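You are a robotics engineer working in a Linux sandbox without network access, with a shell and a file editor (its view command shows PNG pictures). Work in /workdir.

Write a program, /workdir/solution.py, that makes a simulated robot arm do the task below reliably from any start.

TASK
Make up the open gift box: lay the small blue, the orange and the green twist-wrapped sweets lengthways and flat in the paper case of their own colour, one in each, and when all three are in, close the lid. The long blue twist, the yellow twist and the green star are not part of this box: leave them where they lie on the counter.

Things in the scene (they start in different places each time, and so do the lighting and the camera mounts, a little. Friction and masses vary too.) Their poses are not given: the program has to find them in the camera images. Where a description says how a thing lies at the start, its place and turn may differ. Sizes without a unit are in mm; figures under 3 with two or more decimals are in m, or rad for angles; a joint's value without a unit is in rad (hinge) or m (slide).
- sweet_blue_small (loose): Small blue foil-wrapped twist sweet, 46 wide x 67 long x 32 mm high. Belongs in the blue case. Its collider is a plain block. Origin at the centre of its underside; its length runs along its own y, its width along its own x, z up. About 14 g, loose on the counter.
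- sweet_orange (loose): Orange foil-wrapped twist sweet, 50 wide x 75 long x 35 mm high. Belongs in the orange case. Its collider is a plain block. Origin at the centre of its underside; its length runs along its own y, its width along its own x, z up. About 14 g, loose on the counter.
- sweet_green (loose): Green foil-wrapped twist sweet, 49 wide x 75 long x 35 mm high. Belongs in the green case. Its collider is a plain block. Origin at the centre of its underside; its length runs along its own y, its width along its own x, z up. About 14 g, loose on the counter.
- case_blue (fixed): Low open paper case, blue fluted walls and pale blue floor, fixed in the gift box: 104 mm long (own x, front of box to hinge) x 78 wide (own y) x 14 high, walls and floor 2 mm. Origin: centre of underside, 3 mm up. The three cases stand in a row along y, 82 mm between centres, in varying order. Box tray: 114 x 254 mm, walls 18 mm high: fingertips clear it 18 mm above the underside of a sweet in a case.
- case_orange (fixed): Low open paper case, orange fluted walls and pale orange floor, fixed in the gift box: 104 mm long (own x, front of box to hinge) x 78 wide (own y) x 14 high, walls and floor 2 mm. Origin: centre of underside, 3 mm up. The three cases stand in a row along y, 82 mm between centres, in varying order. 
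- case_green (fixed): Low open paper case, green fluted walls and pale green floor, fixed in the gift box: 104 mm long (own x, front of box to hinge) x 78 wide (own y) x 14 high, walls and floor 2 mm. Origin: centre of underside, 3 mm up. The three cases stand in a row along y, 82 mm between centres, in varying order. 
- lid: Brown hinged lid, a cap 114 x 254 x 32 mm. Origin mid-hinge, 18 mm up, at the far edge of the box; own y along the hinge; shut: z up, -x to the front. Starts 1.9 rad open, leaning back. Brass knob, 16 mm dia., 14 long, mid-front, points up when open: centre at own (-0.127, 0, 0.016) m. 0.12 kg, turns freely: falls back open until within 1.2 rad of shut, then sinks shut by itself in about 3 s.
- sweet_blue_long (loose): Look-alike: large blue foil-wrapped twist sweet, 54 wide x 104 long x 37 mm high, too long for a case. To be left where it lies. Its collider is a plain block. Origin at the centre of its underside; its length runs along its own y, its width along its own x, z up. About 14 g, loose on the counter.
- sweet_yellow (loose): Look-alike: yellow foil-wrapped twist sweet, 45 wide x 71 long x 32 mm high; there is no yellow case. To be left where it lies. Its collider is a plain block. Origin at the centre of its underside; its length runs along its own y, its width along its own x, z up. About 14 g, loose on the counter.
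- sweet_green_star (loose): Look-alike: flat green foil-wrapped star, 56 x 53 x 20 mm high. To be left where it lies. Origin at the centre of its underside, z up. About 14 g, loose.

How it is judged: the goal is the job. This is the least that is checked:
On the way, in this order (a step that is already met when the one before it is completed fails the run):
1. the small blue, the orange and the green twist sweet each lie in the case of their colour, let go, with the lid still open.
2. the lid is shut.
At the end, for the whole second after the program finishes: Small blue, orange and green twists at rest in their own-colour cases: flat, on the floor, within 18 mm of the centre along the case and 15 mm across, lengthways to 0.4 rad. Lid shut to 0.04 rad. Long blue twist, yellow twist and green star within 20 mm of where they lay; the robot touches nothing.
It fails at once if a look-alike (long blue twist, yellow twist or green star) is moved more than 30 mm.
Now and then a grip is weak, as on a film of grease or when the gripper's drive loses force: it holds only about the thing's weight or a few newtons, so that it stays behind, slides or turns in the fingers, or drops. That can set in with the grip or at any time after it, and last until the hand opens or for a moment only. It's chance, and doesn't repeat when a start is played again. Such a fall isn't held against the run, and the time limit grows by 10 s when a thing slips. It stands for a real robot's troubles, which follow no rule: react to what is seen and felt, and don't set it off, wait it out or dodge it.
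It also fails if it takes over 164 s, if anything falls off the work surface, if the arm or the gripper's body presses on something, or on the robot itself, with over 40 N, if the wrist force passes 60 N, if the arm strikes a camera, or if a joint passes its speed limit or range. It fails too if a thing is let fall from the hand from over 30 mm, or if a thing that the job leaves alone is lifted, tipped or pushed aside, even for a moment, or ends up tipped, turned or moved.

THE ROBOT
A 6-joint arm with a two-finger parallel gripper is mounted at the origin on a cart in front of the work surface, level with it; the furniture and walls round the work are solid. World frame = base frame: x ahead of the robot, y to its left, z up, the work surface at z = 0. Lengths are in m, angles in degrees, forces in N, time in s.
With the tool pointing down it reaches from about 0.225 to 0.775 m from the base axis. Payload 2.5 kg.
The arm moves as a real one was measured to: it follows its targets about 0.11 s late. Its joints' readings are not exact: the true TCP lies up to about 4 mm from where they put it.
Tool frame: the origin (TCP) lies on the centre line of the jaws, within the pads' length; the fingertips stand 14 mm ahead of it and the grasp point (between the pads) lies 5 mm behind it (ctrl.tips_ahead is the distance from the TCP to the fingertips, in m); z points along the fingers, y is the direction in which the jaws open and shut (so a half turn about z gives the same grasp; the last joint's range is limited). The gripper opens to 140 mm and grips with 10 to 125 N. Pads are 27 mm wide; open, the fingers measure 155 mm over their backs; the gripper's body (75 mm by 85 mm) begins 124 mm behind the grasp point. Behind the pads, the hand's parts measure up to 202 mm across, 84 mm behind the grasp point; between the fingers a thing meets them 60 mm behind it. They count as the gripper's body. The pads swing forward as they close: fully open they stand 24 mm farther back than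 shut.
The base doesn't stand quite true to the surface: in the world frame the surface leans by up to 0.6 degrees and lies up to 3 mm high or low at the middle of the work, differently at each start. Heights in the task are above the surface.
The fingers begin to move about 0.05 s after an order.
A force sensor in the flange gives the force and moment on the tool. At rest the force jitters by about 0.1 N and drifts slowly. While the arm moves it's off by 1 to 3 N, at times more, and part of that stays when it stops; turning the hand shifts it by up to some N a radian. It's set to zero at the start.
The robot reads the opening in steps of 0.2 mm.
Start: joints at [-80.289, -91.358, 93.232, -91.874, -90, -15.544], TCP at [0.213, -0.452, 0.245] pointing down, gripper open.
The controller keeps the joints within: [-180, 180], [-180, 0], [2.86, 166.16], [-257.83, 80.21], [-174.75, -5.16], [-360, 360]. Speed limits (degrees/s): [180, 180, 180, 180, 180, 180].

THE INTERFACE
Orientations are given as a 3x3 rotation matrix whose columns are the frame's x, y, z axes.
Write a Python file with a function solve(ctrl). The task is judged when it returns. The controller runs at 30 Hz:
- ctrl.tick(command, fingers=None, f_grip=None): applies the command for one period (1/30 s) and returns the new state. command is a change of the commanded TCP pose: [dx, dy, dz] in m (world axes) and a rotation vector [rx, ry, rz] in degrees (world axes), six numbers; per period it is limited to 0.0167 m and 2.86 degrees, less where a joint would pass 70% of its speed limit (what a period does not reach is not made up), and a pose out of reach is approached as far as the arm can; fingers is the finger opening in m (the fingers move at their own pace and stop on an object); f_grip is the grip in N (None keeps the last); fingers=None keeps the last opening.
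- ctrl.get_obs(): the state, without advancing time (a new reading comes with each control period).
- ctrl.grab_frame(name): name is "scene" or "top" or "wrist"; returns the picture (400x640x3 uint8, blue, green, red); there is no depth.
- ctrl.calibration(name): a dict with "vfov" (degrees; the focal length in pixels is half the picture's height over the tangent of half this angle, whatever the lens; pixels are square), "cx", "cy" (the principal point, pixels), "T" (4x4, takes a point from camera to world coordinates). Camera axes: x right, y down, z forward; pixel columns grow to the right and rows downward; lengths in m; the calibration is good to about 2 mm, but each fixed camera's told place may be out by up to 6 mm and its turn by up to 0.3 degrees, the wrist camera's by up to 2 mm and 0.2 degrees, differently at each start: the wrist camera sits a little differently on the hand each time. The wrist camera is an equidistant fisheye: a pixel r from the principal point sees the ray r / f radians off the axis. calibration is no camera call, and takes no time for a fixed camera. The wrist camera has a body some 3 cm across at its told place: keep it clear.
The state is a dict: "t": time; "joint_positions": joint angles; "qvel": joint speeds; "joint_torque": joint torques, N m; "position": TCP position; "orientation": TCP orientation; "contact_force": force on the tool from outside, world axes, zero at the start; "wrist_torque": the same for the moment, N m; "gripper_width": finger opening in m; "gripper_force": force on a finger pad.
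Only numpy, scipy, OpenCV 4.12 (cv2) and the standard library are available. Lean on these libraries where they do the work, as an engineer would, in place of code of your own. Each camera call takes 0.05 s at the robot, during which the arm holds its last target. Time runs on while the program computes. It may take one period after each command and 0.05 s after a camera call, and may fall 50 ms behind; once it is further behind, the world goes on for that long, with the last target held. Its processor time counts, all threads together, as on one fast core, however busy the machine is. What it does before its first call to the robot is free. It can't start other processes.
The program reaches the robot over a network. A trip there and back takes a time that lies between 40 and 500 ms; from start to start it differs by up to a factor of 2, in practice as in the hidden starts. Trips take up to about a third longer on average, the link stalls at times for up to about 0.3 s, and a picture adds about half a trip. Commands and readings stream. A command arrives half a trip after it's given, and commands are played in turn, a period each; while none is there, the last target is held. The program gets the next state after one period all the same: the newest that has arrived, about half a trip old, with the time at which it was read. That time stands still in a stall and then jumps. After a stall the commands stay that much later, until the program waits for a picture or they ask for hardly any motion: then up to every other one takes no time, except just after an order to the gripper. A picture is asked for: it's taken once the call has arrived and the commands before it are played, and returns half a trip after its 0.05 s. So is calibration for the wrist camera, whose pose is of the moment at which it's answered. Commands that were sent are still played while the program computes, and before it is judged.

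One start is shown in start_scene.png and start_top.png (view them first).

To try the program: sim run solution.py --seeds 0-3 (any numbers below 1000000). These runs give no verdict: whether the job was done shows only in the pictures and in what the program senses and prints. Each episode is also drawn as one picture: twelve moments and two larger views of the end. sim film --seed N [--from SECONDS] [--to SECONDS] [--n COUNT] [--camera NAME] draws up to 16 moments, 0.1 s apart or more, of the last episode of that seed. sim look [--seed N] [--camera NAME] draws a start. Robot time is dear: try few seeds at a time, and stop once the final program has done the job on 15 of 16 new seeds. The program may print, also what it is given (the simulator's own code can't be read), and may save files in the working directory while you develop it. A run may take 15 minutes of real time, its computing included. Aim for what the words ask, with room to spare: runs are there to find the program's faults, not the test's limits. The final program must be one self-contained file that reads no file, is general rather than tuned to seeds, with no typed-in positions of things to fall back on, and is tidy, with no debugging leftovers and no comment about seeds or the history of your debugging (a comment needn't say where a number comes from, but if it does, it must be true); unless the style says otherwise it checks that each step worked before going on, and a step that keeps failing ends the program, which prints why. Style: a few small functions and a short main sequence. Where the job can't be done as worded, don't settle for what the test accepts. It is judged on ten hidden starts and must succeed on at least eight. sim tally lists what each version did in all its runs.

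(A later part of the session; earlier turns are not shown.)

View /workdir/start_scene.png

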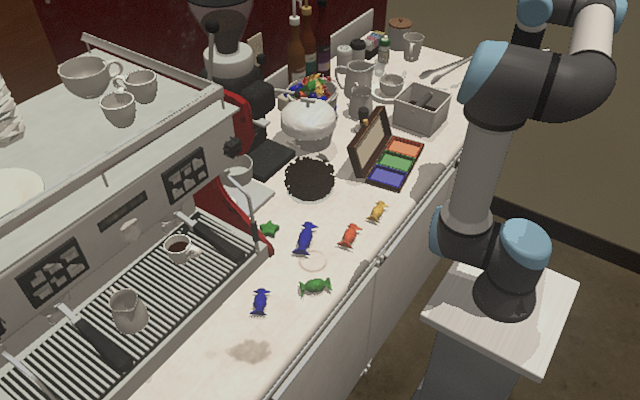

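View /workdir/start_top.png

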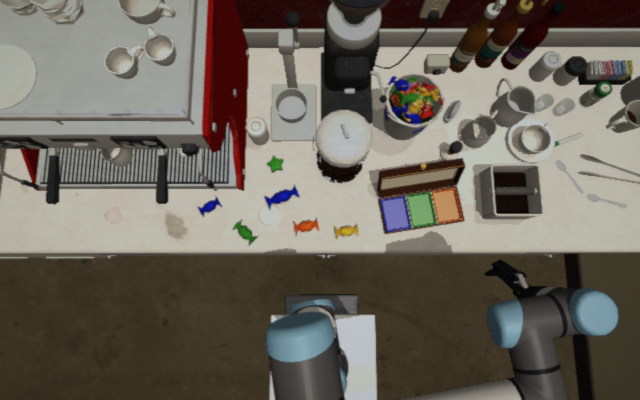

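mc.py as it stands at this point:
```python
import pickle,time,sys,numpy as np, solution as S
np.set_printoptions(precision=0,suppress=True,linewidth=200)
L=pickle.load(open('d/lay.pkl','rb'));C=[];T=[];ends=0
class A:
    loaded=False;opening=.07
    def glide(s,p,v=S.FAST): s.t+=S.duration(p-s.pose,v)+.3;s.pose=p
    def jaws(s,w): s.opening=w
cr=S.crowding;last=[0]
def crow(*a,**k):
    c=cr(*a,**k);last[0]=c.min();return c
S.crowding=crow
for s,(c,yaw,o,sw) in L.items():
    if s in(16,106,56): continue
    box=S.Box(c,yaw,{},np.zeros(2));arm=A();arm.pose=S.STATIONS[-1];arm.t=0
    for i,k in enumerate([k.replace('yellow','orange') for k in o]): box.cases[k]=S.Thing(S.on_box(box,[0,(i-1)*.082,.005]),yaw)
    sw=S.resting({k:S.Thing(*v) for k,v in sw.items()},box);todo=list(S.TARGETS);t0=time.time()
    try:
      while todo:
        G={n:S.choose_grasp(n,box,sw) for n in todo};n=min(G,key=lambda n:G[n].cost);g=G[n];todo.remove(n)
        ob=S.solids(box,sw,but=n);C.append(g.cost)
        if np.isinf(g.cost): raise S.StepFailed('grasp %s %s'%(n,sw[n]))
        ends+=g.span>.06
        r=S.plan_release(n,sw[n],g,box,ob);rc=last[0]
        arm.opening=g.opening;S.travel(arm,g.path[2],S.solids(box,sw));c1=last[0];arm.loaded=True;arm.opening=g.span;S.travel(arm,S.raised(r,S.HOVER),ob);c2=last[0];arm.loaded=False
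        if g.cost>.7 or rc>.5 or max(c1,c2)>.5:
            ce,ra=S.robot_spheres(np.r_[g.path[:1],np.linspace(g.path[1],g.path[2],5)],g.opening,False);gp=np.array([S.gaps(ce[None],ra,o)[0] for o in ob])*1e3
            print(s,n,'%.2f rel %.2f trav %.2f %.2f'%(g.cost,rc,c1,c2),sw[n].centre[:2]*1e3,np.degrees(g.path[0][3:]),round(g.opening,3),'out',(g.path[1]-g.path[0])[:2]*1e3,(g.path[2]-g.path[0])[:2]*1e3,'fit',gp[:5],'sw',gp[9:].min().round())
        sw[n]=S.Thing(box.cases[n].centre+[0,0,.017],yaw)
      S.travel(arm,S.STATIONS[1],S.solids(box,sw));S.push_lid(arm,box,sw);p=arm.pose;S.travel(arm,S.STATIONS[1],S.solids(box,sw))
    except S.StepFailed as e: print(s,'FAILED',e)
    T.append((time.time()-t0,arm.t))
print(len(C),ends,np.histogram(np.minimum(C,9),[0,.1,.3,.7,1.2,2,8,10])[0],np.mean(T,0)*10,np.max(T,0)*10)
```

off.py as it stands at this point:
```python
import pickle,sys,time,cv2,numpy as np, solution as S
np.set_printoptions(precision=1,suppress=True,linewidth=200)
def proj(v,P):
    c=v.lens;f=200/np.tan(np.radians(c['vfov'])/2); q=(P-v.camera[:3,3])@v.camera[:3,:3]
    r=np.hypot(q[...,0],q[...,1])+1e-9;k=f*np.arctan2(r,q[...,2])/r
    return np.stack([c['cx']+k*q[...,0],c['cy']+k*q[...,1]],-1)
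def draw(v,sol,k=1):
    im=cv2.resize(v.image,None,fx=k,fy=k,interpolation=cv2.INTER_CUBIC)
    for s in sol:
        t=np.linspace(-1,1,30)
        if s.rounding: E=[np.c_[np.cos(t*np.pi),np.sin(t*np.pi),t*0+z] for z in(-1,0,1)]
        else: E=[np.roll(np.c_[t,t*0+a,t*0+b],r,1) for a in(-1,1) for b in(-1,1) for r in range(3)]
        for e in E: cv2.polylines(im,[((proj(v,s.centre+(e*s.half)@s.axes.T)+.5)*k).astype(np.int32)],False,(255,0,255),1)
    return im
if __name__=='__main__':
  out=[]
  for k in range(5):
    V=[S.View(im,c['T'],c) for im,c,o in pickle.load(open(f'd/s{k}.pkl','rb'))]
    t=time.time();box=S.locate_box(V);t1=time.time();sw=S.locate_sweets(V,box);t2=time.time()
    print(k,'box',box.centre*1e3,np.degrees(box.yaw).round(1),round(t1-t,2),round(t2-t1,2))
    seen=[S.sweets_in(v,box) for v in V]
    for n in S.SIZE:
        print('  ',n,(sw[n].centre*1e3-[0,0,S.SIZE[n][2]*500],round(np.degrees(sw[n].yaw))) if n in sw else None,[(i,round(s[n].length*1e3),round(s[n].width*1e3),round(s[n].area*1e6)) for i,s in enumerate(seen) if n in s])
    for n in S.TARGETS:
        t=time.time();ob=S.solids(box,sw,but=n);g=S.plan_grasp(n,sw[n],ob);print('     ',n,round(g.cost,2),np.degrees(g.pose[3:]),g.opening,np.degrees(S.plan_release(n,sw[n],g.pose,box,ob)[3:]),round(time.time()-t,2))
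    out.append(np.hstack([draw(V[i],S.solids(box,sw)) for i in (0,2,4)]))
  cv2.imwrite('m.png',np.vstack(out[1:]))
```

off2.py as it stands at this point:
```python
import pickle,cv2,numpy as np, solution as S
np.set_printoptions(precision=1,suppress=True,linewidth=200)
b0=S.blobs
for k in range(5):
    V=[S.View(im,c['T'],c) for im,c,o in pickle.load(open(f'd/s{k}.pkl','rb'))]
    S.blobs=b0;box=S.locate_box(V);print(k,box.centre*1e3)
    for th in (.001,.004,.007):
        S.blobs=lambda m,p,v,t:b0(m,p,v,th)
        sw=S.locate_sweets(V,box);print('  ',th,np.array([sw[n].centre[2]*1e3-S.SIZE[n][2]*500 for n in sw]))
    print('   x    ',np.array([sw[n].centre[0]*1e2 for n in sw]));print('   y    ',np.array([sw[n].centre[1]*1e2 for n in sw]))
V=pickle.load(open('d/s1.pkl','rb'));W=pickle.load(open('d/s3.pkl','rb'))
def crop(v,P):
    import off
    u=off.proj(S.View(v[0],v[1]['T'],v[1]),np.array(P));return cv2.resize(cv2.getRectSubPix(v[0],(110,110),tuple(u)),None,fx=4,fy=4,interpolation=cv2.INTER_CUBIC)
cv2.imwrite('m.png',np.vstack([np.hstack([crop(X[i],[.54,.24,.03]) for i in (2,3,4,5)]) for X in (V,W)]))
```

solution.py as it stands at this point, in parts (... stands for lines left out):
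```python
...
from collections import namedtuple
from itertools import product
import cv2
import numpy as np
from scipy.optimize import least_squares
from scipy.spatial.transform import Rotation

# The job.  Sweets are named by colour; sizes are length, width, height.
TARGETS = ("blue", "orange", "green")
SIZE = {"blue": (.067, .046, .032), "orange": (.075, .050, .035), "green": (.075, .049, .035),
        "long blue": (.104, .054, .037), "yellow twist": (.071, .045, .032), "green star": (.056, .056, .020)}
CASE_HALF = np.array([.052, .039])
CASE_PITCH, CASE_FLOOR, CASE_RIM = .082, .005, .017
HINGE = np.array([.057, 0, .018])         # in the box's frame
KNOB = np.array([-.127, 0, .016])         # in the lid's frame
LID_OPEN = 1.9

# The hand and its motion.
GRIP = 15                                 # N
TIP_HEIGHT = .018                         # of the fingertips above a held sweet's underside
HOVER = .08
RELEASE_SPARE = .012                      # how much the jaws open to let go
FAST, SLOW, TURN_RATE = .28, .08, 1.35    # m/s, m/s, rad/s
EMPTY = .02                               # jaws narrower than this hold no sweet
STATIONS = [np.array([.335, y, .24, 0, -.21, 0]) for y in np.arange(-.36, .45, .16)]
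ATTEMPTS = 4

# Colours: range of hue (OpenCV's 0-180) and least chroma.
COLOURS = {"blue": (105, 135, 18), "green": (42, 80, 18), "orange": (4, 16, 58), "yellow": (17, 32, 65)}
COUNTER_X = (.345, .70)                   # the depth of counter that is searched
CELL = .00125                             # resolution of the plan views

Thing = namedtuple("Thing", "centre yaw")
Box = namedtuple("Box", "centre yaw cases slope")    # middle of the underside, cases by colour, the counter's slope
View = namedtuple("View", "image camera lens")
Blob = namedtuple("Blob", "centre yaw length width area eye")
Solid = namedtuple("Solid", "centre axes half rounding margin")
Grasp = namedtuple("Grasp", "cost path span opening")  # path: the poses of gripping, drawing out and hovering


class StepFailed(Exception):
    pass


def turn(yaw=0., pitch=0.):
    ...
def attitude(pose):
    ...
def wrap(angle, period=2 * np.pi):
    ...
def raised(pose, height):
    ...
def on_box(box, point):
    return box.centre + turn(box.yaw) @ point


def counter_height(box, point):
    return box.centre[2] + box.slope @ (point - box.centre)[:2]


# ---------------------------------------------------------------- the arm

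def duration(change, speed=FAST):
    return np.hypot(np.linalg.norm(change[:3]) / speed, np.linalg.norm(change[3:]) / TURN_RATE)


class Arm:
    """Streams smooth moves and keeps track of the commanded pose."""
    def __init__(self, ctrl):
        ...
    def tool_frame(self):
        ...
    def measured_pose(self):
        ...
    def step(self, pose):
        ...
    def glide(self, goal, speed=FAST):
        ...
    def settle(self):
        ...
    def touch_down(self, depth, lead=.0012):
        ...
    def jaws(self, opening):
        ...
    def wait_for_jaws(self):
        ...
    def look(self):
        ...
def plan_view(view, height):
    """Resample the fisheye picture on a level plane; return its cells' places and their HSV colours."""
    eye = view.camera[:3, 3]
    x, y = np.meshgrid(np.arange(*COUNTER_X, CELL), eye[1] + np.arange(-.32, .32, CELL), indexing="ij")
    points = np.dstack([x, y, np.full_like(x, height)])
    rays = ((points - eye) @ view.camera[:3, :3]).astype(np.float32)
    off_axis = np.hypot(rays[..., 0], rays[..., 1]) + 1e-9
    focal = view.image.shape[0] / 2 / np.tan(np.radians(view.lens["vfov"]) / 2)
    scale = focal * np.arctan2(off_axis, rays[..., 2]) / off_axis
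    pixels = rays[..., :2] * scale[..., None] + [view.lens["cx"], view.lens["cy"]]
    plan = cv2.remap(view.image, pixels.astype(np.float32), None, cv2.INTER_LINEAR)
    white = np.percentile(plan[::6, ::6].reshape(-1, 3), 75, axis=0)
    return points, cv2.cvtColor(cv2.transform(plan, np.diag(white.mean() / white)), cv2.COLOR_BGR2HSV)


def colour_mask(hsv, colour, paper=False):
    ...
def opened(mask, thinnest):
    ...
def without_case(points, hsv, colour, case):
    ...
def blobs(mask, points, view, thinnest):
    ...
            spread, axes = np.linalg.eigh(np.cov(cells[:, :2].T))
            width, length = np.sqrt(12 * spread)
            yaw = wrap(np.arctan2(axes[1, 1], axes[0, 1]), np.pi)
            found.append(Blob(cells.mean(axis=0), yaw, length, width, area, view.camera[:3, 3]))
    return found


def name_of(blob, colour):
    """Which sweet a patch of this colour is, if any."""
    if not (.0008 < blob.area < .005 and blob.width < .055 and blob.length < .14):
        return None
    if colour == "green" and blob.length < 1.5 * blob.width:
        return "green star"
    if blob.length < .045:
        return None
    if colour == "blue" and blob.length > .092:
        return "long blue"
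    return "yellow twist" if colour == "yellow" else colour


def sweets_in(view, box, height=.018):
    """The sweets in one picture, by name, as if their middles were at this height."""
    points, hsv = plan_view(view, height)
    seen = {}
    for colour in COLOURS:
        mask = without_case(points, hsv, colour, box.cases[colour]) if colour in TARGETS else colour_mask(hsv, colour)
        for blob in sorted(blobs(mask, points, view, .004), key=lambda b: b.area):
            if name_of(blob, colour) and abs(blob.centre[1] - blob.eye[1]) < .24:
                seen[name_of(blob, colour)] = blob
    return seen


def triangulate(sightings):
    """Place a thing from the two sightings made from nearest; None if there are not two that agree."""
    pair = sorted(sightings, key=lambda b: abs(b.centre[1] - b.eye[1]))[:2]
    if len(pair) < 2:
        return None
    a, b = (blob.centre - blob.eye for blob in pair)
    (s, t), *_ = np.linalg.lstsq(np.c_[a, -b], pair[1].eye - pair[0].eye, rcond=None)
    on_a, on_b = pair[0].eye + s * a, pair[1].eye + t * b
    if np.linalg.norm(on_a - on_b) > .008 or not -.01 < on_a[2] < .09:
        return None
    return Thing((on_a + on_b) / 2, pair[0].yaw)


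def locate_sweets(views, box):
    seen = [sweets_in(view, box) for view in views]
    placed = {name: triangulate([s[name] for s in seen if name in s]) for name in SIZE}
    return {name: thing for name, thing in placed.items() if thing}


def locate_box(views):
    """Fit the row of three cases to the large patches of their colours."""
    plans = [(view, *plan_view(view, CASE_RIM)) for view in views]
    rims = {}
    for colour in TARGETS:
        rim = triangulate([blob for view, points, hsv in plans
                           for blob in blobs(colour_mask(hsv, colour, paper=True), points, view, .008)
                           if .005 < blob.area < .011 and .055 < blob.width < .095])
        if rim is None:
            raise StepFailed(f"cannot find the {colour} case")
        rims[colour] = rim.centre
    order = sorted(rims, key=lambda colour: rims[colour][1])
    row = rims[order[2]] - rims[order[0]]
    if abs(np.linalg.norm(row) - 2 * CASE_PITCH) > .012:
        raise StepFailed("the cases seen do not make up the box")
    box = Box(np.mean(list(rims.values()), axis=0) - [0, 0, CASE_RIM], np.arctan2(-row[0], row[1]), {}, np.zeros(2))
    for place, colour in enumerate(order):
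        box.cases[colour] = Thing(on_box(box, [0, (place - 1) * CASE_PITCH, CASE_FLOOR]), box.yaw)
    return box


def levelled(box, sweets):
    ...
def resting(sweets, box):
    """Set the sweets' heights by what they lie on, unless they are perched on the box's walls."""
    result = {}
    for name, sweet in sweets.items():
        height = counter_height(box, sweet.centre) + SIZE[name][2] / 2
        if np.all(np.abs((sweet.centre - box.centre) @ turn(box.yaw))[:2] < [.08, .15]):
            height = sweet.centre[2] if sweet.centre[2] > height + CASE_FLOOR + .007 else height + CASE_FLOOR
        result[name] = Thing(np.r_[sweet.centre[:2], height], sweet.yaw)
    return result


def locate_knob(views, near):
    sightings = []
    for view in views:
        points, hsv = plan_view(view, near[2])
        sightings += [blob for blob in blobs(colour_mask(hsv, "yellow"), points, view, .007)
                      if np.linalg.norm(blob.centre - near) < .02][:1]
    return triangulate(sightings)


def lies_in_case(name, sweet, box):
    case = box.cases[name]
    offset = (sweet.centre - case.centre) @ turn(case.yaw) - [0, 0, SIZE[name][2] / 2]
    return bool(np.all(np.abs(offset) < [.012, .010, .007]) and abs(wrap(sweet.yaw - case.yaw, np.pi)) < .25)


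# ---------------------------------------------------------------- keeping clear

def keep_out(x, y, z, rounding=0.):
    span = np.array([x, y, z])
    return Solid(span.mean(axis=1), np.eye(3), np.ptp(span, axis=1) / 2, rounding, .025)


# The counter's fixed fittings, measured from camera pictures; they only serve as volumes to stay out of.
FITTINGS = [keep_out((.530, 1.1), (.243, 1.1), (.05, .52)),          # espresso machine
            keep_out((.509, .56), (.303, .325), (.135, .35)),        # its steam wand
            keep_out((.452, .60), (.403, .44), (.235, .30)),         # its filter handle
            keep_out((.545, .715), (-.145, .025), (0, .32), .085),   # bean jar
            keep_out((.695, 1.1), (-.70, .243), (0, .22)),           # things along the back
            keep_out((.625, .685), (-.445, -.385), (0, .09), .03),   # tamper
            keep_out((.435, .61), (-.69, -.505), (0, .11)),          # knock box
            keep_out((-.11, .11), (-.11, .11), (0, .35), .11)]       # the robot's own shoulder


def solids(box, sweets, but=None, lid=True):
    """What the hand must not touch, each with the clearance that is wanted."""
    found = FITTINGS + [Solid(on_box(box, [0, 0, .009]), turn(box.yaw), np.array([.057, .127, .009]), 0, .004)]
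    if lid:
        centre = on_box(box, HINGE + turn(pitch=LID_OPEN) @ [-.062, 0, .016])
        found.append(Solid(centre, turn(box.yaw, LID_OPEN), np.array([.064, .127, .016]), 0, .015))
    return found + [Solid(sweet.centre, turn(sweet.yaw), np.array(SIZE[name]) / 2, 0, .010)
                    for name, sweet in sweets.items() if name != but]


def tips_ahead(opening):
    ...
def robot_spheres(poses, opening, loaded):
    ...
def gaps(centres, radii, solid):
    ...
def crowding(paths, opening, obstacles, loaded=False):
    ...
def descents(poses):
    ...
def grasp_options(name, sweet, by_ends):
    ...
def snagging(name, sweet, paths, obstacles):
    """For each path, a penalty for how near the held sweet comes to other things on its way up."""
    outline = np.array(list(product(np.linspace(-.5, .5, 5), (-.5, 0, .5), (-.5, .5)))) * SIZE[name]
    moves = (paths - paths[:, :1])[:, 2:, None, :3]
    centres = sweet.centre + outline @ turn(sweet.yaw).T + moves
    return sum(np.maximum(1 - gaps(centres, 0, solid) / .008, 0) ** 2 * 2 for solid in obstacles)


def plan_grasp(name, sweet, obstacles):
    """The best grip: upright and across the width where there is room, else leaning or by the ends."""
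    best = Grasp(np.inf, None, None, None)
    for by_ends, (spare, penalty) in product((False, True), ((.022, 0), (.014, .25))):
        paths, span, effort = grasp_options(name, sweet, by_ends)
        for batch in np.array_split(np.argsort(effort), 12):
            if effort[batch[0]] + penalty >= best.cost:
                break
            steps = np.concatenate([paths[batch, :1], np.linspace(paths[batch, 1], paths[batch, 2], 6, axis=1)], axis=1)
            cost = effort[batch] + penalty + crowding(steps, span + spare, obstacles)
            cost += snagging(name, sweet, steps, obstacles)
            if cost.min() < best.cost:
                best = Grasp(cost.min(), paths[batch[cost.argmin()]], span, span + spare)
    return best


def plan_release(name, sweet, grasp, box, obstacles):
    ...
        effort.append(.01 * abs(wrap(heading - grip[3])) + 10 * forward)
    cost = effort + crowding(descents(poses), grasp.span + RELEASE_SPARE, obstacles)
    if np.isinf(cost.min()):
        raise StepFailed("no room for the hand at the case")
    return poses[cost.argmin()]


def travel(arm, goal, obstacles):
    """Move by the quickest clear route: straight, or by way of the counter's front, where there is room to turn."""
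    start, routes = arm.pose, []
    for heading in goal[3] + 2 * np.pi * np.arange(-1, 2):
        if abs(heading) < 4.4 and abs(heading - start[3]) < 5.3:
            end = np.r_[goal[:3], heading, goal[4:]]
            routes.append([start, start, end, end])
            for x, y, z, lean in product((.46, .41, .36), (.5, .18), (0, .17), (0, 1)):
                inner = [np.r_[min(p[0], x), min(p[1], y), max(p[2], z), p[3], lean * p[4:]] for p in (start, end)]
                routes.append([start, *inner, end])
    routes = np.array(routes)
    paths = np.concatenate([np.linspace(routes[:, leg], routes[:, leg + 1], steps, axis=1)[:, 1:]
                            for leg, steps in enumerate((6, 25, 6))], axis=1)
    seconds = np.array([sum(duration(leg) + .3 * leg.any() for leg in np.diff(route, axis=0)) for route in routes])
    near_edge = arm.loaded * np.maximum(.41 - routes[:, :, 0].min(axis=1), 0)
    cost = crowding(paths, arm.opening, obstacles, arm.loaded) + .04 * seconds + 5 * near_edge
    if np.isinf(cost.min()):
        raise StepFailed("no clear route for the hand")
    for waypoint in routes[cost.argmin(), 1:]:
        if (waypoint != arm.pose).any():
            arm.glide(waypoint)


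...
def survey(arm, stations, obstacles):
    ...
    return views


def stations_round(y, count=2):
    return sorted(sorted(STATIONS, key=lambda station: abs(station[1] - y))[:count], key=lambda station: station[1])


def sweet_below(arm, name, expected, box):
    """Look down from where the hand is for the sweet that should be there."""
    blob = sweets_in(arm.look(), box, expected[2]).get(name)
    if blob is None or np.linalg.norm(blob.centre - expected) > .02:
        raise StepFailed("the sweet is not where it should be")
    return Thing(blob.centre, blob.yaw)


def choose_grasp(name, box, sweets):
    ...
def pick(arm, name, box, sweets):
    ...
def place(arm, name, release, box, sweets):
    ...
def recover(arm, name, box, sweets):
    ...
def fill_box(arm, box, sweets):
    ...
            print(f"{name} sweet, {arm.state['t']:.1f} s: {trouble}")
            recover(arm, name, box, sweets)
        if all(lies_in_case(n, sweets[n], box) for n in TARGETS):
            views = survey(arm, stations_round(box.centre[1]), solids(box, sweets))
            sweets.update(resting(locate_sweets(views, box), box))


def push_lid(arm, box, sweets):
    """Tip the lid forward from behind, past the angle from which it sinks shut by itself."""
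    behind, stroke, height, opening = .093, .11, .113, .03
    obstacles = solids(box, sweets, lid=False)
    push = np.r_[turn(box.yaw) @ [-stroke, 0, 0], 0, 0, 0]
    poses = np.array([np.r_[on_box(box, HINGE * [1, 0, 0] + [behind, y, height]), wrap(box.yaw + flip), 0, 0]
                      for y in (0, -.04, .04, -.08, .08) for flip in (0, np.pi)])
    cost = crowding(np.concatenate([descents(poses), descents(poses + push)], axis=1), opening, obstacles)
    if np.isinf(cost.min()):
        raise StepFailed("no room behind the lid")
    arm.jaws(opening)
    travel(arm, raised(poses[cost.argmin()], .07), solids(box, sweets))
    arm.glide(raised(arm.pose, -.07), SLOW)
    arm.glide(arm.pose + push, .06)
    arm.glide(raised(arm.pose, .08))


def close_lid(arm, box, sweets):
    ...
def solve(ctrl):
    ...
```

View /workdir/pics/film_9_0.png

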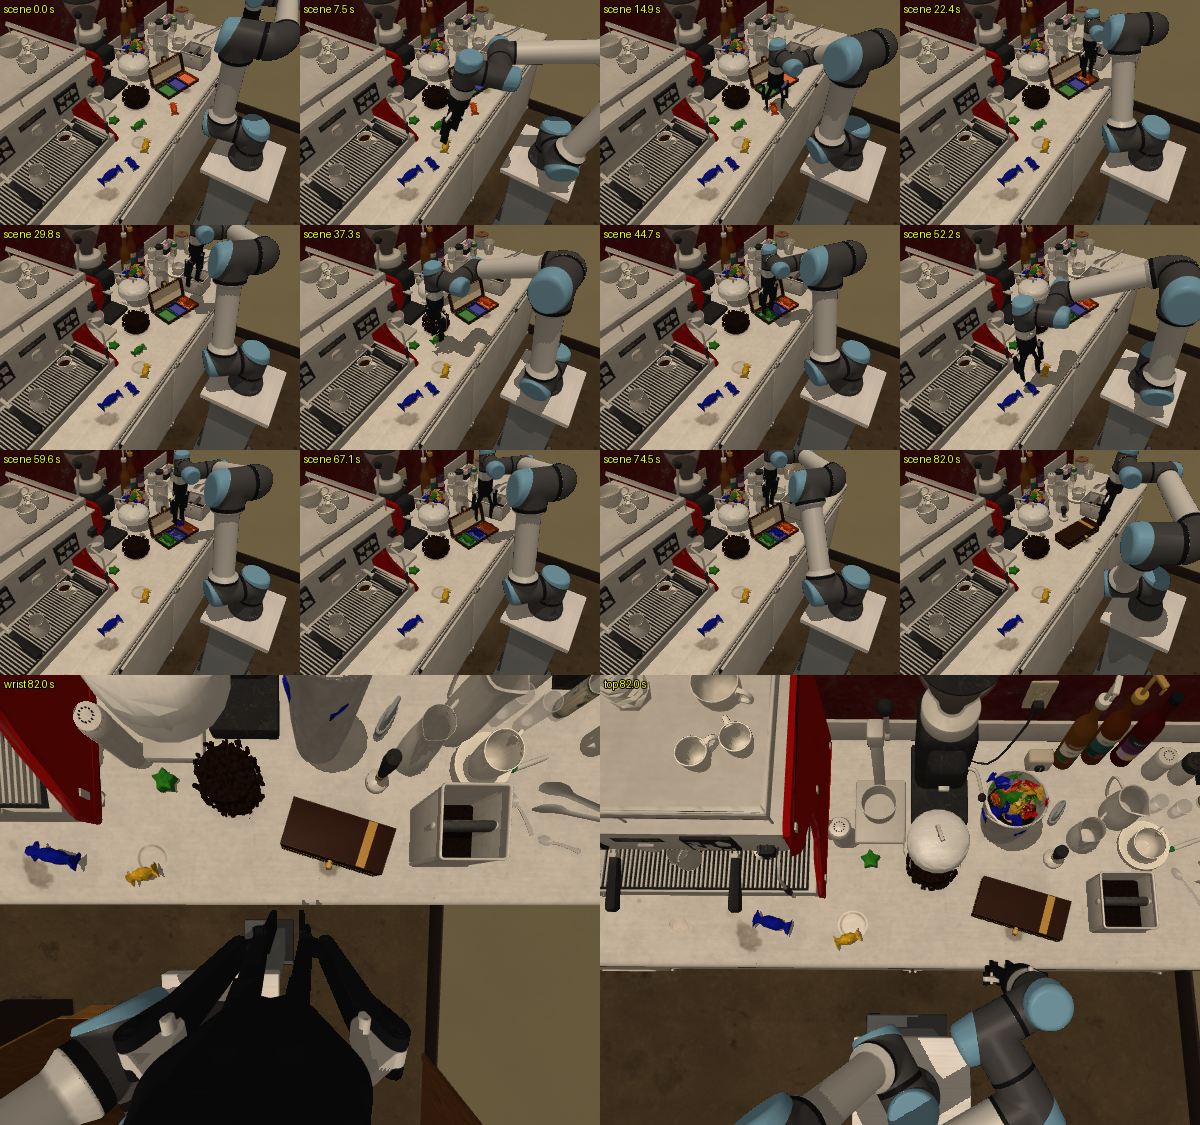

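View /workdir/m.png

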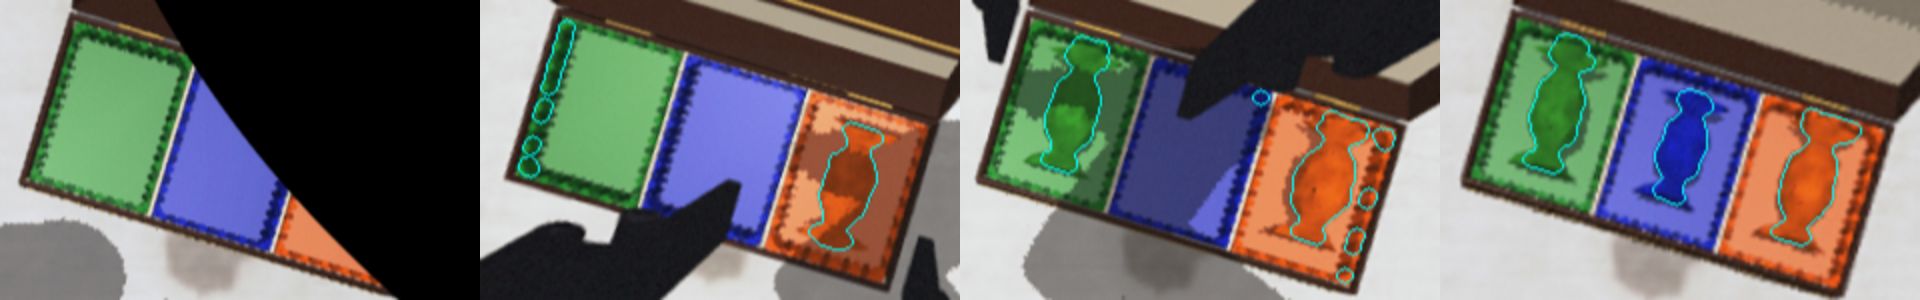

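```bash
cd /workdir; python3 - <<'E'
import pickle,numpy as np
np.set_printoptions(precision=1,suppress=True,linewidth=200)
L=np.array(pickle.load(open('d/r0.pkl','rb'))['log'])
for a,b,k in((14,28,9),(44.5,47.5,3),(72,78,6)):
    for r in L[(L[:,0]>a)&(L[:,0]<b)][::k]: print('%.2f'%r[0],r[1:5]*1e3,r[5:9],round(r[11]*1e3,1))
    print()
s=open('solution.py').read()
def rep(a,b):
    global s
    assert s.count(a)==1,(a,s.count(a)); s=s.replace(a,b)
rep("if abs(heading) < 4.4 and abs(heading - start[3]) < 5.3:","if abs(heading) < 4.4:")
rep("blob.width < .055 and",".018 < blob.width < .055 and")
open('solution.py','w').write(s)
E
OMP_NUM_THREADS=1 python3 mc.py
```

```text
14.02 [ 422.3 -106.8   64.6   72. ] [ 0.  -2.1  0.3  0.6] 47.7
14.30 [ 422.2 -106.8   43.7   72. ] [ 0.  -1.7  0.6  0. ] 37.3
14.62 [ 422.3 -106.8   37.1   72. ] [ 0.  -1.8  0.   0.6] 32.6
14.93 [ 422.2 -106.8   32.4   72. ] [ 0.  -1.5  0.   0. ] 32.3
15.24 [ 422.4 -106.9   32.5   49.3] [15.  -1.4  0.2  2.6] 32.3
15.55 [ 422.4 -106.9   32.5   49.3] [15.  -1.7 -0.2  2.4] 34.8
15.85 [ 422.3 -106.8   36.2   49.3] [14.8 -2.   0.5 -0. ] 37.9
16.15 [ 422.  -106.6   42.    49.3] [14.8 -1.6  0.2 -2.2] 72.3
16.40 [ 422.3 -106.8   74.7   49.3] [14.8 -2.8 -0.4 -0.5] 110.7
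16.75 [ 422.5 -106.9  111.2   49.3] [14.8 -2.1  0.6 -0. ] 112.3
17.04 [ 422.3 -106.8  112.3   49.3] [14.8 -2.2 -0.  -0.4] 112.5
17.33 [ 429.3 -137.3  112.7   49.3] [14.8 -2.6  1.1 -0.8] 113.0
17.64 [ 444.8 -206.7  113.2   49.5] [ 2.9 -3.1  1.4 -0.9] 113.6
17.94 [ 461.  -278.7  113.8   49.5] [ 2.8 -5.9  0.7  0.5] 114.2
18.25 [ 477.5 -352.8  114.4   49.5] [ 2.8 -8.3 -2.2 -0.8] 114.5
18.53 [ 484.9 -386.7  114.4   49.5] [ 2.8 -7.8 -1.7  0.2] 114.5
18.83 [ 485.1 -387.2  114.5   49.5] [ 2.8 -8.1 -1.2 -0.1] 112.7
19.14 [ 485.2 -387.3  108.2   49.5] [ 2.8 -8.4 -2.1  0.4] 91.5
19.45 [ 485.1 -387.2   85.5   49.5] [ 2.8 -8.3 -1.3  0.5] 68.4
19.74 [ 485.1 -387.2   63.5   49.5] [ 2.8 -8.4 -1.9 -0. ] 55.5
20.05 [ 485.1 -387.2   55.5   49.5] [ 2.8 -8.1 -1.7 -0.1] 54.9
20.35 [ 485.1 -387.2   54.5   49.5] [ 2.8 -7.8 -1.7  0. ] 53.5
20.63 [ 485.1 -387.2   53.3   49.5] [ 2.8 -7.5 -2.  -0.2] 52.3
20.95 [ 485.1 -387.2   51.8   49.5] [ 2.8 -7.8 -1.5  0.2] 50.7
21.24 [ 485.1 -387.2   50.4   49.5] [ 2.8 -7.9 -1.8  0.3] 49.4
21.55 [ 485.1 -387.2   49.    49.5] [ 2.8 -8.4 -1.1  0.1] 47.9
21.85 [ 485.1 -387.2   47.6   49.5] [ 2.8 -7.4 -1.6  0.4] 46.6
22.13 [ 485.1 -387.2   46.4   49.5] [ 2.8 -7.9 -1.6  0.3] 45.3
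22.45 [ 485.1 -387.2   45.4   49.5] [ 2.8 -7.8 -1.5  0.2] 44.2
22.75 [ 485.1 -387.2   44.3   49.5] [ 2.8 -7.6 -1.5 -0.3] 43.3
23.04 [ 485.1 -387.2   43.    49.5] [ 2.8 -7.5 -1.7  0.2] 41.9
23.35 [ 485.1 -387.2   41.6   49.5] [ 2.8 -7.7 -1.5  0.1] 40.6
23.62 [ 485.1 -387.2   40.4   49.5] [ 2.8 -8.  -1.8 -0.1] 39.3
23.95 [ 485.1 -387.2   38.9   49.5] [ 2.8 -7.5 -1.8 -0.1] 37.9
24.06 [ 485.1 -387.2   38.4   49.5] [ 2.8 -7.8 -1.9 -0.4] 37.2
24.50 [ 485.1 -387.2   37.4   49.5] [ 2.8 -7.8 -2.1 -0.1] 36.2
24.85 [ 485.1 -387.2   35.9   49.5] [ 2.8 -8.1 -1.8  0. ] 35.0
25.14 [ 485.1 -387.2   34.6   49.5] [ 2.9 -7.9 -2.   0.6] 33.5
25.45 [ 485.1 -387.2   33.2   49.7] [ 2.8 -7.7 -1.7  0.5] 32.1
25.73 [ 485.1 -387.2   32.    49.7] [ 2.8 -8.1 -1.8  1.1] 30.9
26.04 [ 485.1 -387.2   31.    49.7] [ 2.8 -7.9 -1.9  1.1] 29.9
26.35 [ 485.1 -387.2   29.9   49.7] [ 2.8 -7.7 -1.9  0.6] 29.5
26.62 [ 485.1 -387.2   29.6   49.7] [ 2.8 -7.6 -2.4  0.6] 30.1
26.92 [ 485.1 -387.2   30.1   49.7] [ 2.8 -7.9 -2.1 -0. ] 30.1
27.28 [ 485.1 -387.2   30.1   61.7] [ 0.  -8.2 -1.9  0.2] 31.9
27.58 [ 485.1 -387.2   30.2   61.7] [ 0.  -7.8 -2.   0.1] 72.3
27.88 [ 485.  -387.2   55.2   61.7] [ 0.  -8.2 -2.5 -0.4] 112.8

44.51 [ 532.1 -230.1   45.    48.3] [ 15.1   4.2 -17.1  -0.2] 44.0
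44.62 [ 532.1 -230.1   44.4   48.3] [ 15.1   4.1 -17.3   0.4] 43.4
44.72 [ 532.1 -230.1   44.    48.3] [ 15.1   4.1 -17.1   0.1] 43.0
44.81 [ 532.1 -230.1   43.5   48.3] [ 15.1   3.9 -17.2   0.3] 42.4
44.92 [ 532.1 -230.1   43.    48.3] [ 15.1   4.  -16.9   0.1] 42.0
45.02 [ 532.1 -230.1   42.6   48.3] [ 15.1   4.2 -17.5   0.3] 41.5
45.12 [ 532.1 -230.1   42.1   48.3] [ 15.1   4.2 -17.4   0.1] 41.1
45.22 [ 532.1 -230.1   41.7   48.3] [ 15.1   4.  -17.2   0.2] 40.7
45.31 [ 532.1 -230.1   41.3   48.3] [ 15.1   3.7 -17.    0. ] 40.2
45.39 [ 532.1 -230.1   40.9   48.3] [ 15.1   3.9 -17.3  -0. ] 39.9
45.51 [ 532.1 -230.1   40.4   48.3] [ 15.1   3.8 -17.4  -0. ] 39.3
45.56 [ 532.1 -230.1   40.2   48.3] [ 15.1   3.9 -17.6   0.2] 39.0
45.71 [ 532.1 -230.1   39.6   48.3] [ 15.1   3.7 -17.2   0.5] 38.7
45.79 [ 532.1 -230.1   39.4   48.3] [ 15.1   3.9 -17.2   0.4] 38.2
45.92 [ 532.1 -230.1   39.    48.3] [ 15.1   4.  -16.8   0.2] 37.9
46.02 [ 532.1 -230.1   38.4   48.3] [ 15.1   4.3 -17.2   0.2] 37.4
46.12 [ 532.1 -230.1   38.    48.3] [ 15.1   3.8 -17.5   0.5] 36.9
46.22 [ 532.1 -230.1   37.6   48.3] [ 15.1   4.5 -17.4   0.5] 36.5
46.31 [ 532.2 -230.1   37.2   48.3] [ 15.4   3.8 -17.1   3.3] 36.1
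46.42 [ 532.4 -230.3   37.1   48.3] [ 15.7   2.9 -16.9   7.2] 36.0
46.52 [ 532.6 -230.4   37.    48.3] [ 15.9   2.7 -16.6  11.2] 36.6
46.61 [ 532.7 -230.5   37.    48.3] [ 15.9   3.2 -17.   10. ] 37.3
46.72 [ 532.5 -230.3   37.2   48.3] [ 15.4   4.2 -17.7   3.4] 37.5
46.85 [ 532.2 -230.1   37.4   48.3] [ 15.2   4.2 -17.3   0.2] 37.5
46.94 [ 532.1 -230.1   37.5   56.2] [  0.    4.1 -17.1   0.2] 37.5
47.05 [ 532.1 -230.1   37.5   60.4] [  0.    4.2 -17.1  -0. ] 37.6
47.10 [ 532.1 -230.1   37.5   60.4] [  0.    4.3 -17.1   0.4] 41.2
47.24 [ 532.1 -230.1   37.6   60.4] [  0.    4.2 -17.   -0.3] 53.0
47.33 [ 532.  -230.    38.7   60.4] [  0.    4.4 -17.3  -0.4] 68.3
47.43 [ 531.9 -229.9   45.2   60.4] [  0.    4.6 -17.1  -1.3] 83.7

72.03 [ 487.1 -318.2  210.5   30. ] [ 0.  -8.7 -2.6 -0.2] 200.1
72.22 [ 529.2 -350.8  202.2   30. ] [ 0.  -8.7 -1.7 -0. ] 191.8
72.43 [ 573.2 -384.9  193.6   30. ] [ 0.  -8.5 -1.6 -1.6] 184.0
72.63 [ 613.6 -416.2  185.5   30. ] [ 0.  -7.2 -2.3  0.5] 182.1
72.83 [ 628.7 -427.9  181.7   30. ] [ 0.  -7.8 -1.5 -0.1] 182.1
73.03 [ 629.4 -428.3  182.1   30. ] [ 0.  -7.8 -1.3 -0.4] 182.1
73.23 [ 629.4 -428.3  182.1   30. ] [ 0.  -8.3 -1.6  0.2] 176.7
73.43 [ 629.4 -428.4  178.3   30. ] [ 0.  -7.9 -2.2  0.7] 161.4
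73.62 [ 629.4 -428.3  165.4   30. ] [ 0.  -8.3 -2.2  1.5] 145.9
73.84 [ 629.4 -428.3  147.9   30. ] [ 0.  -7.5 -1.2  0.5] 130.3
74.04 [ 629.4 -428.3  132.4   30. ] [ 0.  -7.7 -1.9  0.1] 115.6
74.24 [ 629.3 -428.3  118.5   30. ] [ 0.  -7.9 -1.8 -0.2] 112.1
74.38 [ 629.3 -428.2  112.8   30. ] [ 0.  -8.1 -2.3  0. ] 112.1
74.64 [ 629.2 -428.3  112.1   30. ] [ 0.  -7.6 -1.7  0.7] 112.1
74.83 [ 625.4 -427.1  112.1   30. ] [ 0.  -7.6 -1.7 -0.1] 112.1
75.04 [ 614.5 -423.9  112.2   30. ] [ 0.9 -6.3 -2.6  1.5] 112.1
75.24 [ 603.3 -420.5  112.4   30. ] [ 0.6 -7.  -1.9  1.1] 112.1
75.42 [ 592.9 -417.4  112.3   30. ] [ 0.4 -6.7 -2.   0.4] 112.1
75.63 [ 581.1 -413.9  112.3   30. ] [ 0.5 -6.1 -2.6  1.5] 112.1
75.83 [ 569.8 -410.5  112.3   30. ] [ 0.5 -7.2 -1.9  1.2] 112.1
76.04 [ 558.  -407.   112.3   30. ] [ 0.4 -7.  -1.9  1. ] 112.1
76.24 [ 546.7 -403.6  112.2   30. ] [ 0.1 -7.  -1.5 -0.5] 112.1
76.41 [ 537.2 -400.7  112.2   30. ] [ 0.1 -7.3 -1.3  0.2] 112.1
76.63 [ 526.1 -397.4  112.2   30. ] [ 0.  -8.1 -1.8  0.2] 123.9
76.84 [ 523.9 -396.6  114.1   30. ] [ 0.  -7.8 -2.3 -1. ] 173.4
77.01 [ 523.8 -396.6  139.6   30. ] [ 0.  -7.5 -1.2 -1.9] 192.1
77.23 [ 524.3 -397.1  186.7   30. ] [ 0.  -8.3 -1.1  2.2] 193.7
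77.44 [ 522.  -396.4  192.5   30. ] [ 0.  -5.8 -2.1 -0.4] 204.6
77.64 [ 490.6 -390.4  200.5   30. ] [ 0.  -7.6 -1.6 -0.3] 217.1
77.84 [ 441.8 -381.   213.2   30. ] [ 0.  -7.8 -3.2 -1.2] 229.6

34 blue 1.08 rel 0.07 trav 0.00 0.00 [515. 242.] [ 46. -46.   0.] 0.089 out [0. 0.] [-43. -44.] fit [ 23.  76. 190. 130. 132.] sw 30.0
43 orange 1.78 rel 0.28 trav 0.00 0.00 [494. 233.] [-26. -46.   0.] 0.089 out [-36.  17.] [-36.  17.] fit [ 10.  26.  75. 195. 166.] sw 4.0
46 green 0.97 rel 0.05 trav 0.00 0.00 [590. 195.] [ 39. -34.   0.] 0.097 out [-31. -25.] [-31. -25.] fit [ 13.  83. 209.  58.  72.] sw 17.0
91 FAILED no room for the hand at the case
95 blue 0.85 rel 0.00 trav 0.00 0.00 [545. 206.] [ 29. -34.   0.] 0.089 out [-35. -19.] [-35. -19.] fit [ 16.  73. 183. 111. 128.] sw 13.0
102 orange 1.82 rel 0.10 trav 0.21 0.00 [623. 211.] [ 70. -34.  -9.] 0.097 out [0. 0.] [-14. -39.] fit [ 19. 103. 218.  14.  24.] sw 38.0
104 blue 0.77 rel 0.00 trav 0.00 0.00 [494. 331.] [-28. -34.   0.] 0.089 out [-35.  19.] [-35.  19.] fit [ 20.  54.  28. 297. 222.] sw 199.0
118 orange 0.96 rel 0.05 trav 0.00 0.00 [596. 207.] [ 53. -34.   0.] 0.097 out [-24. -32.] [-24. -32.] fit [ 13.  92. 225.  48.  57.] sw 12.0
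339 32 [209  80  43   5   2   0   0] [  7. 249.] [ 23. 311.]
```

```bash
cd /workdir; python3 - <<'E'
s=open('solution.py').read()
def rep(a,b):
    global s
    assert s.count(a)==1,(a,s.count(a)); s=s.replace(a,b)
def between(a,b,new):
    global s
    i=s.index(a);j=s.index(b,i);s=s[:i]+new+s[j:]
rep("CASE_PITCH, CASE_FLOOR, CASE_RIM = .082, .005, .017","CASE_PITCH, CASE_FLOOR = .082, .005")
rep("np.arange(-.36, .45, .16)","np.arange(-.35, .46, .16)")
rep("CELL = .00125  ","""CASE_SEEN = .015                          # the height at which a case's patch of colour appears
SWEET_SEEN = .002                         # how far above its middle a sweet's patch appears
CELL = .00125  """)
s=s.replace("CASE_RIM","CASE_SEEN")
rep("np.arange(-.32, .32, CELL)","np.arange(-.35, .35, CELL)")
rep('''"cost path span opening")  # path: the poses of gripping, drawing out and hovering''','''"cost path release span opening")  # path: the poses of gripping, drawing out, hovering''')
# move the fittings up with the other constants
i=s.index("def keep_out");j=s.index("def solids");fit=s[i:j];s=s[:i]+s[j:]
rep("# ---------------------------------------------------------------- the arm\n",fit.replace("keep_out((.530, 1.1), (.243, 1.1), (.05, .52)),          #","keep_out((MACHINE_X, 1.1), (MACHINE_Y, 1.1), (.05, .52)),  #").replace("FITTINGS = [","MACHINE_X, MACHINE_Y = .530, .243\nFITTINGS = [")+"# ---------------------------------------------------------------- the arm\n")
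between("def name_of","def locate_box",'''def name_of(blob, colour):
    """Which sweet a patch of this colour is, if any."""
    if not (.0008 < blob.area < .005 and .018 < blob.width < .055 and blob.length < .14):
        return None
    if colour == "green" and blob.length < 1.5 * blob.width:
        return "green star"
    if colour == "blue" and blob.length > .092:
        return "long blue"
    if .045 < blob.length < .105:
        return "yellow twist" if colour == "yellow" else colour
    return None


def foil_patches(view, box, height):
    """Each patch of foil with its colour.  A coarse pass, which parts sweets that touch, comes before a fine one."""
    points, hsv = plan_view(view, height)
    for colour in COLOURS:
        mask = without_case(points, hsv, colour, box.cases[colour]) if colour in TARGETS else colour_mask(hsv, colour)
        for thinnest in (.012, .004):
            for blob in sorted(blobs(mask, points, view, thinnest), key=lambda b: b.area):
                yield blob, colour


def poorness(blob):
    """Ranks sightings: best from straight above, worst from where the espresso machine may hide a part."""
    behind_machine = blob.centre[0] > MACHINE_X - .04 and blob.centre[1] < MACHINE_Y < blob.eye[1]
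    return abs(blob.centre[1] - blob.eye[1]) + behind_machine


def triangulate(sightings):
    """Place a thing from its two best sightings; None if there are not two that agree."""
    pair = sorted(sightings, key=poorness)[:2]
    if len(pair) < 2 or poorness(pair[1]) > 1:
        return None
    a, b = (blob.centre - blob.eye for blob in pair)
    (s, t), *_ = np.linalg.lstsq(np.c_[a, -b], pair[1].eye - pair[0].eye, rcond=None)
    on_a, on_b = pair[0].eye + s * a, pair[1].eye + t * b
    if np.linalg.norm(on_a - on_b) > .008 or not -.01 < on_a[2] < .09:
        return None
    return Thing((on_a + on_b) / 2, pair[0].yaw)


def locate_sweets(views, box):
    """The sweets by name; one that is seen well only once is taken to lie at the usual height."""
    seen = [{name_of(blob, colour): blob for blob, colour in foil_patches(view, box, box.centre[2] + .02)
             if abs(blob.centre[1] - blob.eye[1]) < .28} for view in views]
    sweets = {}
    for name in SIZE:
        if sightings := [patches[name] for patches in seen if name in patches]:
            best = triangulate(sightings) or min(sightings, key=poorness)
            sweets[name] = Thing(best.centre - [0, 0, SWEET_SEEN], best.yaw)
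    return sweets


''')
rep("height + CASE_FLOOR + .007 else","height + CASE_FLOOR + .004 else")
between("def lies_in_case","# ------",'''def lies_in_case(sweet, case):
    along, across, _ = (sweet.centre - case.centre) @ turn(case.yaw)
    return abs(along) < .011 and abs(across) < .008 and abs(wrap(sweet.yaw - case.yaw, np.pi)) < .17


''')
between("def plan_grasp","def travel",'''def release_options(name, sweet, grips, case, by_ends):
    """For each grip, the two hand poses that hold the sweet level on its case's floor.

    Fingers at the sweet's ends need it a little forward of the middle, to keep off the lid."""
    middle = case.centre + turn(case.yaw) @ [-.003 * by_ends, 0, SIZE[name][2] / 2]
    offset = grips[:, :3] - sweet.centre
    ahead = offset[:, 0] * np.cos(grips[:, 3]) + offset[:, 1] * np.sin(grips[:, 3])
    poses = np.zeros((2, len(grips), 6))
    for pose, flip in zip(poses, (0, np.pi)):
        heading = wrap(case.yaw + flip + by_ends * np.pi / 2)
        pose[:, :3] = middle + np.c_[ahead * np.cos(heading), ahead * np.sin(heading), offset[:, 2]]
        pose[:, 3], pose[:, 4] = heading, grips[:, 4]
    return poses


def plan_grasp(name, box, sweets):
    """The best grip: upright and across the width where there is room, else leaning or by the ends."""
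    sweet, obstacles = sweets[name], solids(box, sweets, but=name)
    best = Grasp(np.inf, *[None] * 4)
    for by_ends, (spare, penalty) in product((False, True), ((.022, 0), (.014, .25))):
        options, span, effort = grasp_options(name, sweet, by_ends)
        for batch in np.array_split(np.argsort(effort), 12):
            if effort[batch[0]] + penalty >= best.cost:
                break
            paths = options[batch]
            steps = np.concatenate([paths[:, :1], np.linspace(paths[:, 1], paths[:, 2], 6, axis=1)], axis=1)
            releases = release_options(name, sweet, paths[:, 0], box.cases[name], by_ends)
            cost = np.array([crowding(descents(poses), span + RELEASE_SPARE, obstacles) for poses in releases])
            cost += effort[batch] + penalty + .01 * np.abs(wrap(releases[..., 3] - paths[:, 0, 3]))
            cost += crowding(steps, span + spare, obstacles) + snagging(name, sweet, steps, obstacles)
            flip, index = np.unravel_index(cost.argmin(), cost.shape)
            if cost.min() < best.cost:
                best = Grasp(cost.min(), paths[index], releases[flip, index], span, span + spare)
    return best


''')
between("def sweet_below","def push_lid",'''def aim_error(arm, name, box, sweet):
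    """Look from just above a sweet: how far it lies from where it was thought to."""
    expected = sweet.centre + [0, 0, SWEET_SEEN]
    errors = [blob.centre - expected for blob, colour in foil_patches(arm.look(), box, expected[2])
              if colour == name and blob.area > .0008]
    errors = [error for error in errors if np.linalg.norm(error) < .015]
    if not errors:
        raise StepFailed("the sweet is not where it was seen")
    return np.r_[errors[-1], 0, 0, 0]


def pick(arm, name, grasp, box, sweets):
    if np.isinf(grasp.cost):
        raise StepFailed("no room for the hand")
    arm.jaws(grasp.opening)
    travel(arm, grasp.path[2], solids(box, sweets))
    grip, drawn, hover = arm.pose + (grasp.path - grasp.path[2]) + aim_error(arm, name, box, sweets[name])
    for pose in (hover, drawn, grip):
        arm.glide(pose, SLOW)
    arm.settle()
    arm.jaws(0)
    width = arm.wait_for_jaws()
    held = abs(width - grasp.span) < .007
    if not held:
        arm.jaws(max(grasp.opening, width + RELEASE_SPARE))
        arm.wait_for_jaws()
    arm.glide(drawn, SLOW)
    arm.glide(hover, 2 * SLOW)
    if not held:
        raise StepFailed(f"the jaws closed to {width * 1000:.0f} mm, not {grasp.span * 1000:.0f} mm")
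    arm.opening, arm.loaded = width, True
    arm.settle()


def place(arm, name, grasp, box, sweets):
    travel(arm, raised(grasp.release, HOVER), solids(box, sweets, but=name))
    hover = arm.pose
    # Were the sweet to drop now, the shut fingers would land on its top: creep from above that height.
    above = SIZE[name][2] - TIP_HEIGHT + .004
    arm.glide(raised(hover, above - HOVER), SLOW)
    arm.settle()
    arm.touch_down(above + .005)
    arm.jaws(arm.opening + RELEASE_SPARE)
    arm.wait_for_jaws()
    arm.glide(hover, 2 * SLOW)


def find_again(arm, name, box, sweets, count):
    """Survey round the hand, or all along the counter if need be, and note where the sweet now lies."""
    y = arm.state["position"][1]
    if arm.pose[2] < HOVER:
        arm.glide(raised(arm.pose, HOVER + .02 - arm.pose[2]), 2 * SLOW)
    for stations in (stations_round(y, count), STATIONS):
        found = resting(locate_sweets(survey(arm, stations, solids(box, sweets, but=name)), box), box)
        if name in found:
            near = {n: s for n, s in found.items() if n == name or stations[0][1] < s.centre[1] < stations[-1][1]}
            return sweets.update(near)
    raise StepFailed(f"cannot find the {name} sweet again")


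def fill_box(arm, box, sweets):
    """Move sweets, the easiest first, until each has been set down in its case and is seen to lie there."""
    tries, laid = dict.fromkeys(TARGETS, 0), set()
    while todo := [name for name in TARGETS if not (name in laid and lies_in_case(sweets[name], box.cases[name]))]:
        grasps = {name: plan_grasp(name, box, sweets) for name in todo}
        name = min(todo, key=lambda n: grasps[n].cost)
        tries[name] += 1
        if tries[name] > ATTEMPTS:
            raise StepFailed(f"the {name} sweet is not in its case after {ATTEMPTS} tries")
        laid.discard(name)
        try:
            pick(arm, name, grasps[name], box, sweets)
            place(arm, name, grasps[name], box, sweets)
            laid.add(name)
        except StepFailed as trouble:
            if arm.loaded:
                raise
            print(f"{name} sweet, {arm.state['t']:.1f} s: {trouble}")
        find_again(arm, name, box, sweets, 2 if name in laid else 3)


''')
rep("    behind, stroke, height, opening = .093, .11, .113, .03","    behind, stroke, height, opening = .091, .105, .116, .03")
open('solution.py','w').write(s)

m=open('mc.py').read()
m=m.replace("S.choose_grasp(","S.plan_grasp(").replace("r=S.plan_release(n,sw[n],g,box,ob);rc=last[0]","r=g.release;rc=cr(S.descents([r]),g.span+.012,ob)[0]")
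m=m.replace("        sw[n]=S.Thing(box.cases[n].centre+[0,0,.017],yaw)\n","        sw[n]=S.Thing(box.cases[n].centre+[0,0,.017],yaw)\n        for st in S.stations_round(r[1]): S.travel(arm,st,ob)\n")
m=m.replace("p=arm.pose;","p=arm.pose+np.r_[S.turn(yaw)@[.105,0,-.08],0,0,0];ce,ra=S.robot_spheres(S.descents([p])[0],.03,False);LG.append([S.gaps(ce[None],ra,o)[0]*1e3 for o in S.FITTINGS[3:7]]);").replace("ends=0\n","ends=0;LG=[]\n")+"print('lid gaps',np.percentile(LG,[0,10,50],axis=0))\n"
open('mc.py','w').write(m)
d=open('mkdev.sh').read()
d=d.replace("_sb=sweet_below","_sb=aim_error")
i=d.index("def sweet_below");j=d.index("def locate_knob")
d=d[:i]+'''def aim_error(a,n,b,s):
    r=_sb(a,n,b,s);print('  aim',r[:2]*1e3);return r
def pick(a,n,g,b,s):
    print('%.1f pick'%a.state['t'],n,round(g.cost,2),g.path is not None and np.degrees(g.path[0][3:]),g.opening);_pk(a,n,g,b,s);print('  width',round(a.state['gripper_width']*1e3,1),'force',round(a.state['gripper_force'],1))
'''+d[j:]
d=d.replace("+[round(np.degrees(t.yaw))] for k,t in r.items()}","+[round(np.degrees(t.yaw))]+(['case',*((t.centre-b.cases[k].centre)@turn(b.yaw)*1e3).round().astype(int)[:2].tolist()] if k in b.cases and t.centre[1]<b.centre[1]+.13 else []) for k,t in r.items() if len(v)>2 or k in TARGETS}")
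open('mkdev.sh','w').write(d)
E
OMP_NUM_THREADS=1 python3 mc.py; python3 - <<'E'
import pickle,numpy as np,solution as S,time
np.set_printoptions(precision=1,suppress=True,linewidth=200)
for k in range(5):
    V=[S.View(im,c['T'],c) for im,c,o in pickle.load(open(f'd/s{k}.pkl','rb'))]
    t=time.time();b=S.locate_box(V);sw=S.locate_sweets(V,b);l=S.levelled(b,sw);print(round(time.time()-t,2),b.centre*1e3,l.centre[2]*1e3,l.slope*1e3,[(n,s.centre*1e3-[0,0,S.SIZE[n][2]*500]) for n,s in sw.items()])
E
```

```text
32 orange 0.74 rel 0.08 trav 0.00 0.00 [505. 284.] [-173.   23.    0.] 0.097 out [-40.  -5.] [-40.  -5.] fit [ 18.  25.  67. 202. 174.] sw 73.0
34 blue 1.19 rel 0.10 trav 0.00 0.00 [515. 242.] [ 46. -46.   0.] 0.089 out [0. 0.] [-43. -44.] fit [ 23.  76. 190. 130. 132.] sw 30.0
43 orange 2.00 rel 0.14 trav 0.00 0.00 [494. 233.] [-26. -34.  -9.] 0.089 out [-36.  17.] [-36.  17.] fit [ 12.  24.  49. 205. 170.] sw 4.0
46 green 1.07 rel 0.08 trav 0.00 0.00 [590. 195.] [ 39. -34.   0.] 0.097 out [-31. -25.] [-31. -25.] fit [ 13.  83. 209.  58.  72.] sw 17.0
49 green 0.75 rel 0.12 trav 0.00 0.00 [483. 443.] [178.  34.   0.] 0.097 out [0. 0.] [-41.   1.] fit [ 38.  80.  39. 323. 252.] sw 212.0
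95 blue 0.87 rel 0.01 trav 0.00 0.00 [545. 206.] [ 29. -34.   0.] 0.089 out [-35. -19.] [-35. -19.] fit [ 16.  73. 183. 111. 128.] sw 13.0
102 orange 1.96 rel 0.14 trav 0.21 0.00 [623. 211.] [ 70. -34.  -9.] 0.097 out [0. 0.] [-14. -39.] fit [ 19. 103. 218.  14.  24.] sw 38.0
104 blue 0.80 rel 0.01 trav 0.00 0.00 [494. 331.] [-28. -34.   0.] 0.089 out [-35.  19.] [-35.  19.] fit [ 20.  54.  28. 297. 222.] sw 199.0
107 green 0.73 rel 0.09 trav 0.00 0.00 [482. 440.] [-20. -46.   0.] 0.097 out [0. 0.] [0. 0.] fit [ 25.  77.  42. 391. 270.] sw 264.0
109 orange 0.73 rel 0.08 trav 0.01 0.00 [486. 332.] [170.  23.   0.] 0.097 out [0. 0.] [-25.   4.] fit [ 36.  49.  23. 245. 221.] sw 31.0
116 green 0.71 rel 0.08 trav 0.00 0.00 [497. 290.] [-170.   23.    0.] 0.097 out [-39.  -7.] [-39.  -7.] fit [ 20.  30.  70. 206. 178.] sw 24.0
118 orange 1.05 rel 0.08 trav 0.00 0.00 [596. 207.] [ 53. -34.   0.] 0.097 out [-24. -32.] [-24. -32.] fit [ 13.  92. 225.  48.  57.] sw 12.0
339 33 [202  84  41  10   1   1   0] [ 10. 298.] [ 40. 353.]
lid gaps [[ 25.  13.  13.  57.]
 [ 32.  25.  41. 147.]
 [ 57.  41.  99. 200.]]
0.58 [ 506.6 -289.1    0.3] 0.5386426221605384 [-1.4  1.3] [('blue', array([441.8, 302. ,   0.9])), ('orange', array([533.3,  65.9,  -1.1])), ('green', array([418.2, 464.5,   2.7])), ('long blue', array([428. ,  52.5,   0.8])), ('yellow twist', array([ 492.3, -207.6,    2.3])), ('green star', array([520.4, 159. ,   1.3]))]
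0.56 [ 469.9 -217.3   -4.7] -2.42843329595357 [-2.6  4.3] [('blue', array([531.4, 239.8,  -2.7])), ('orange', array([459.5,  23.1,   2.3])), ('green', array([402.4, 356.6,   1.2])), ('long blue', array([408.7, 131.5,  -1.2])), ('yellow twist', array([537.5,  83.9,   1.4])), ('green star', array([642.4, 172.6,  -1.9]))]
0.51 [ 474.8 -304.1    0.9] 0.953774467440575 [-8.  -0.9] [('blue', array([433.3, 317.7,   0.5])), ('orange', array([436. ,  52.5,   1.4])), ('green', array([545.1, 198. ,  -1.4])), ('long blue', array([398.1, 200.8,   3.1])), ('yellow twist', array([548.5,  95.4,   1.2])), ('green star', array([642.7, 152.3,  -2.7]))]
0.48 [ 509.3 -290.5   -1.5] -1.6980691594958766 [-7.7  1.7] [('blue', array([455.2, -78.9,  -1.7])), ('orange', array([413.4, 261.4,   0.8])), ('green', array([580.4, 213. ,  -1.8])), ('long blue', array([429.5, 101.4,   2. ])), ('yellow twist', array([549.9,  91. ,  -1.7])), ('green star', array([642. ,  98.4,  -3.4]))]
0.55 [ 512.8 -330.8    3. ] 2.297077747008082 [-8.7 -6.5] [('blue', array([633.3, 117.5,  -2.9])), ('orange', array([428.3, 154.4,   3.7])), ('green', array([468.3, 287.1,  -2.2])), ('long blue', array([430.6,  50.7,   1.2])), ('yellow twist', array([384.5, 295.6,  -0.2])), ('green star', array([534.3, 144.9,  -2.7]))]
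```

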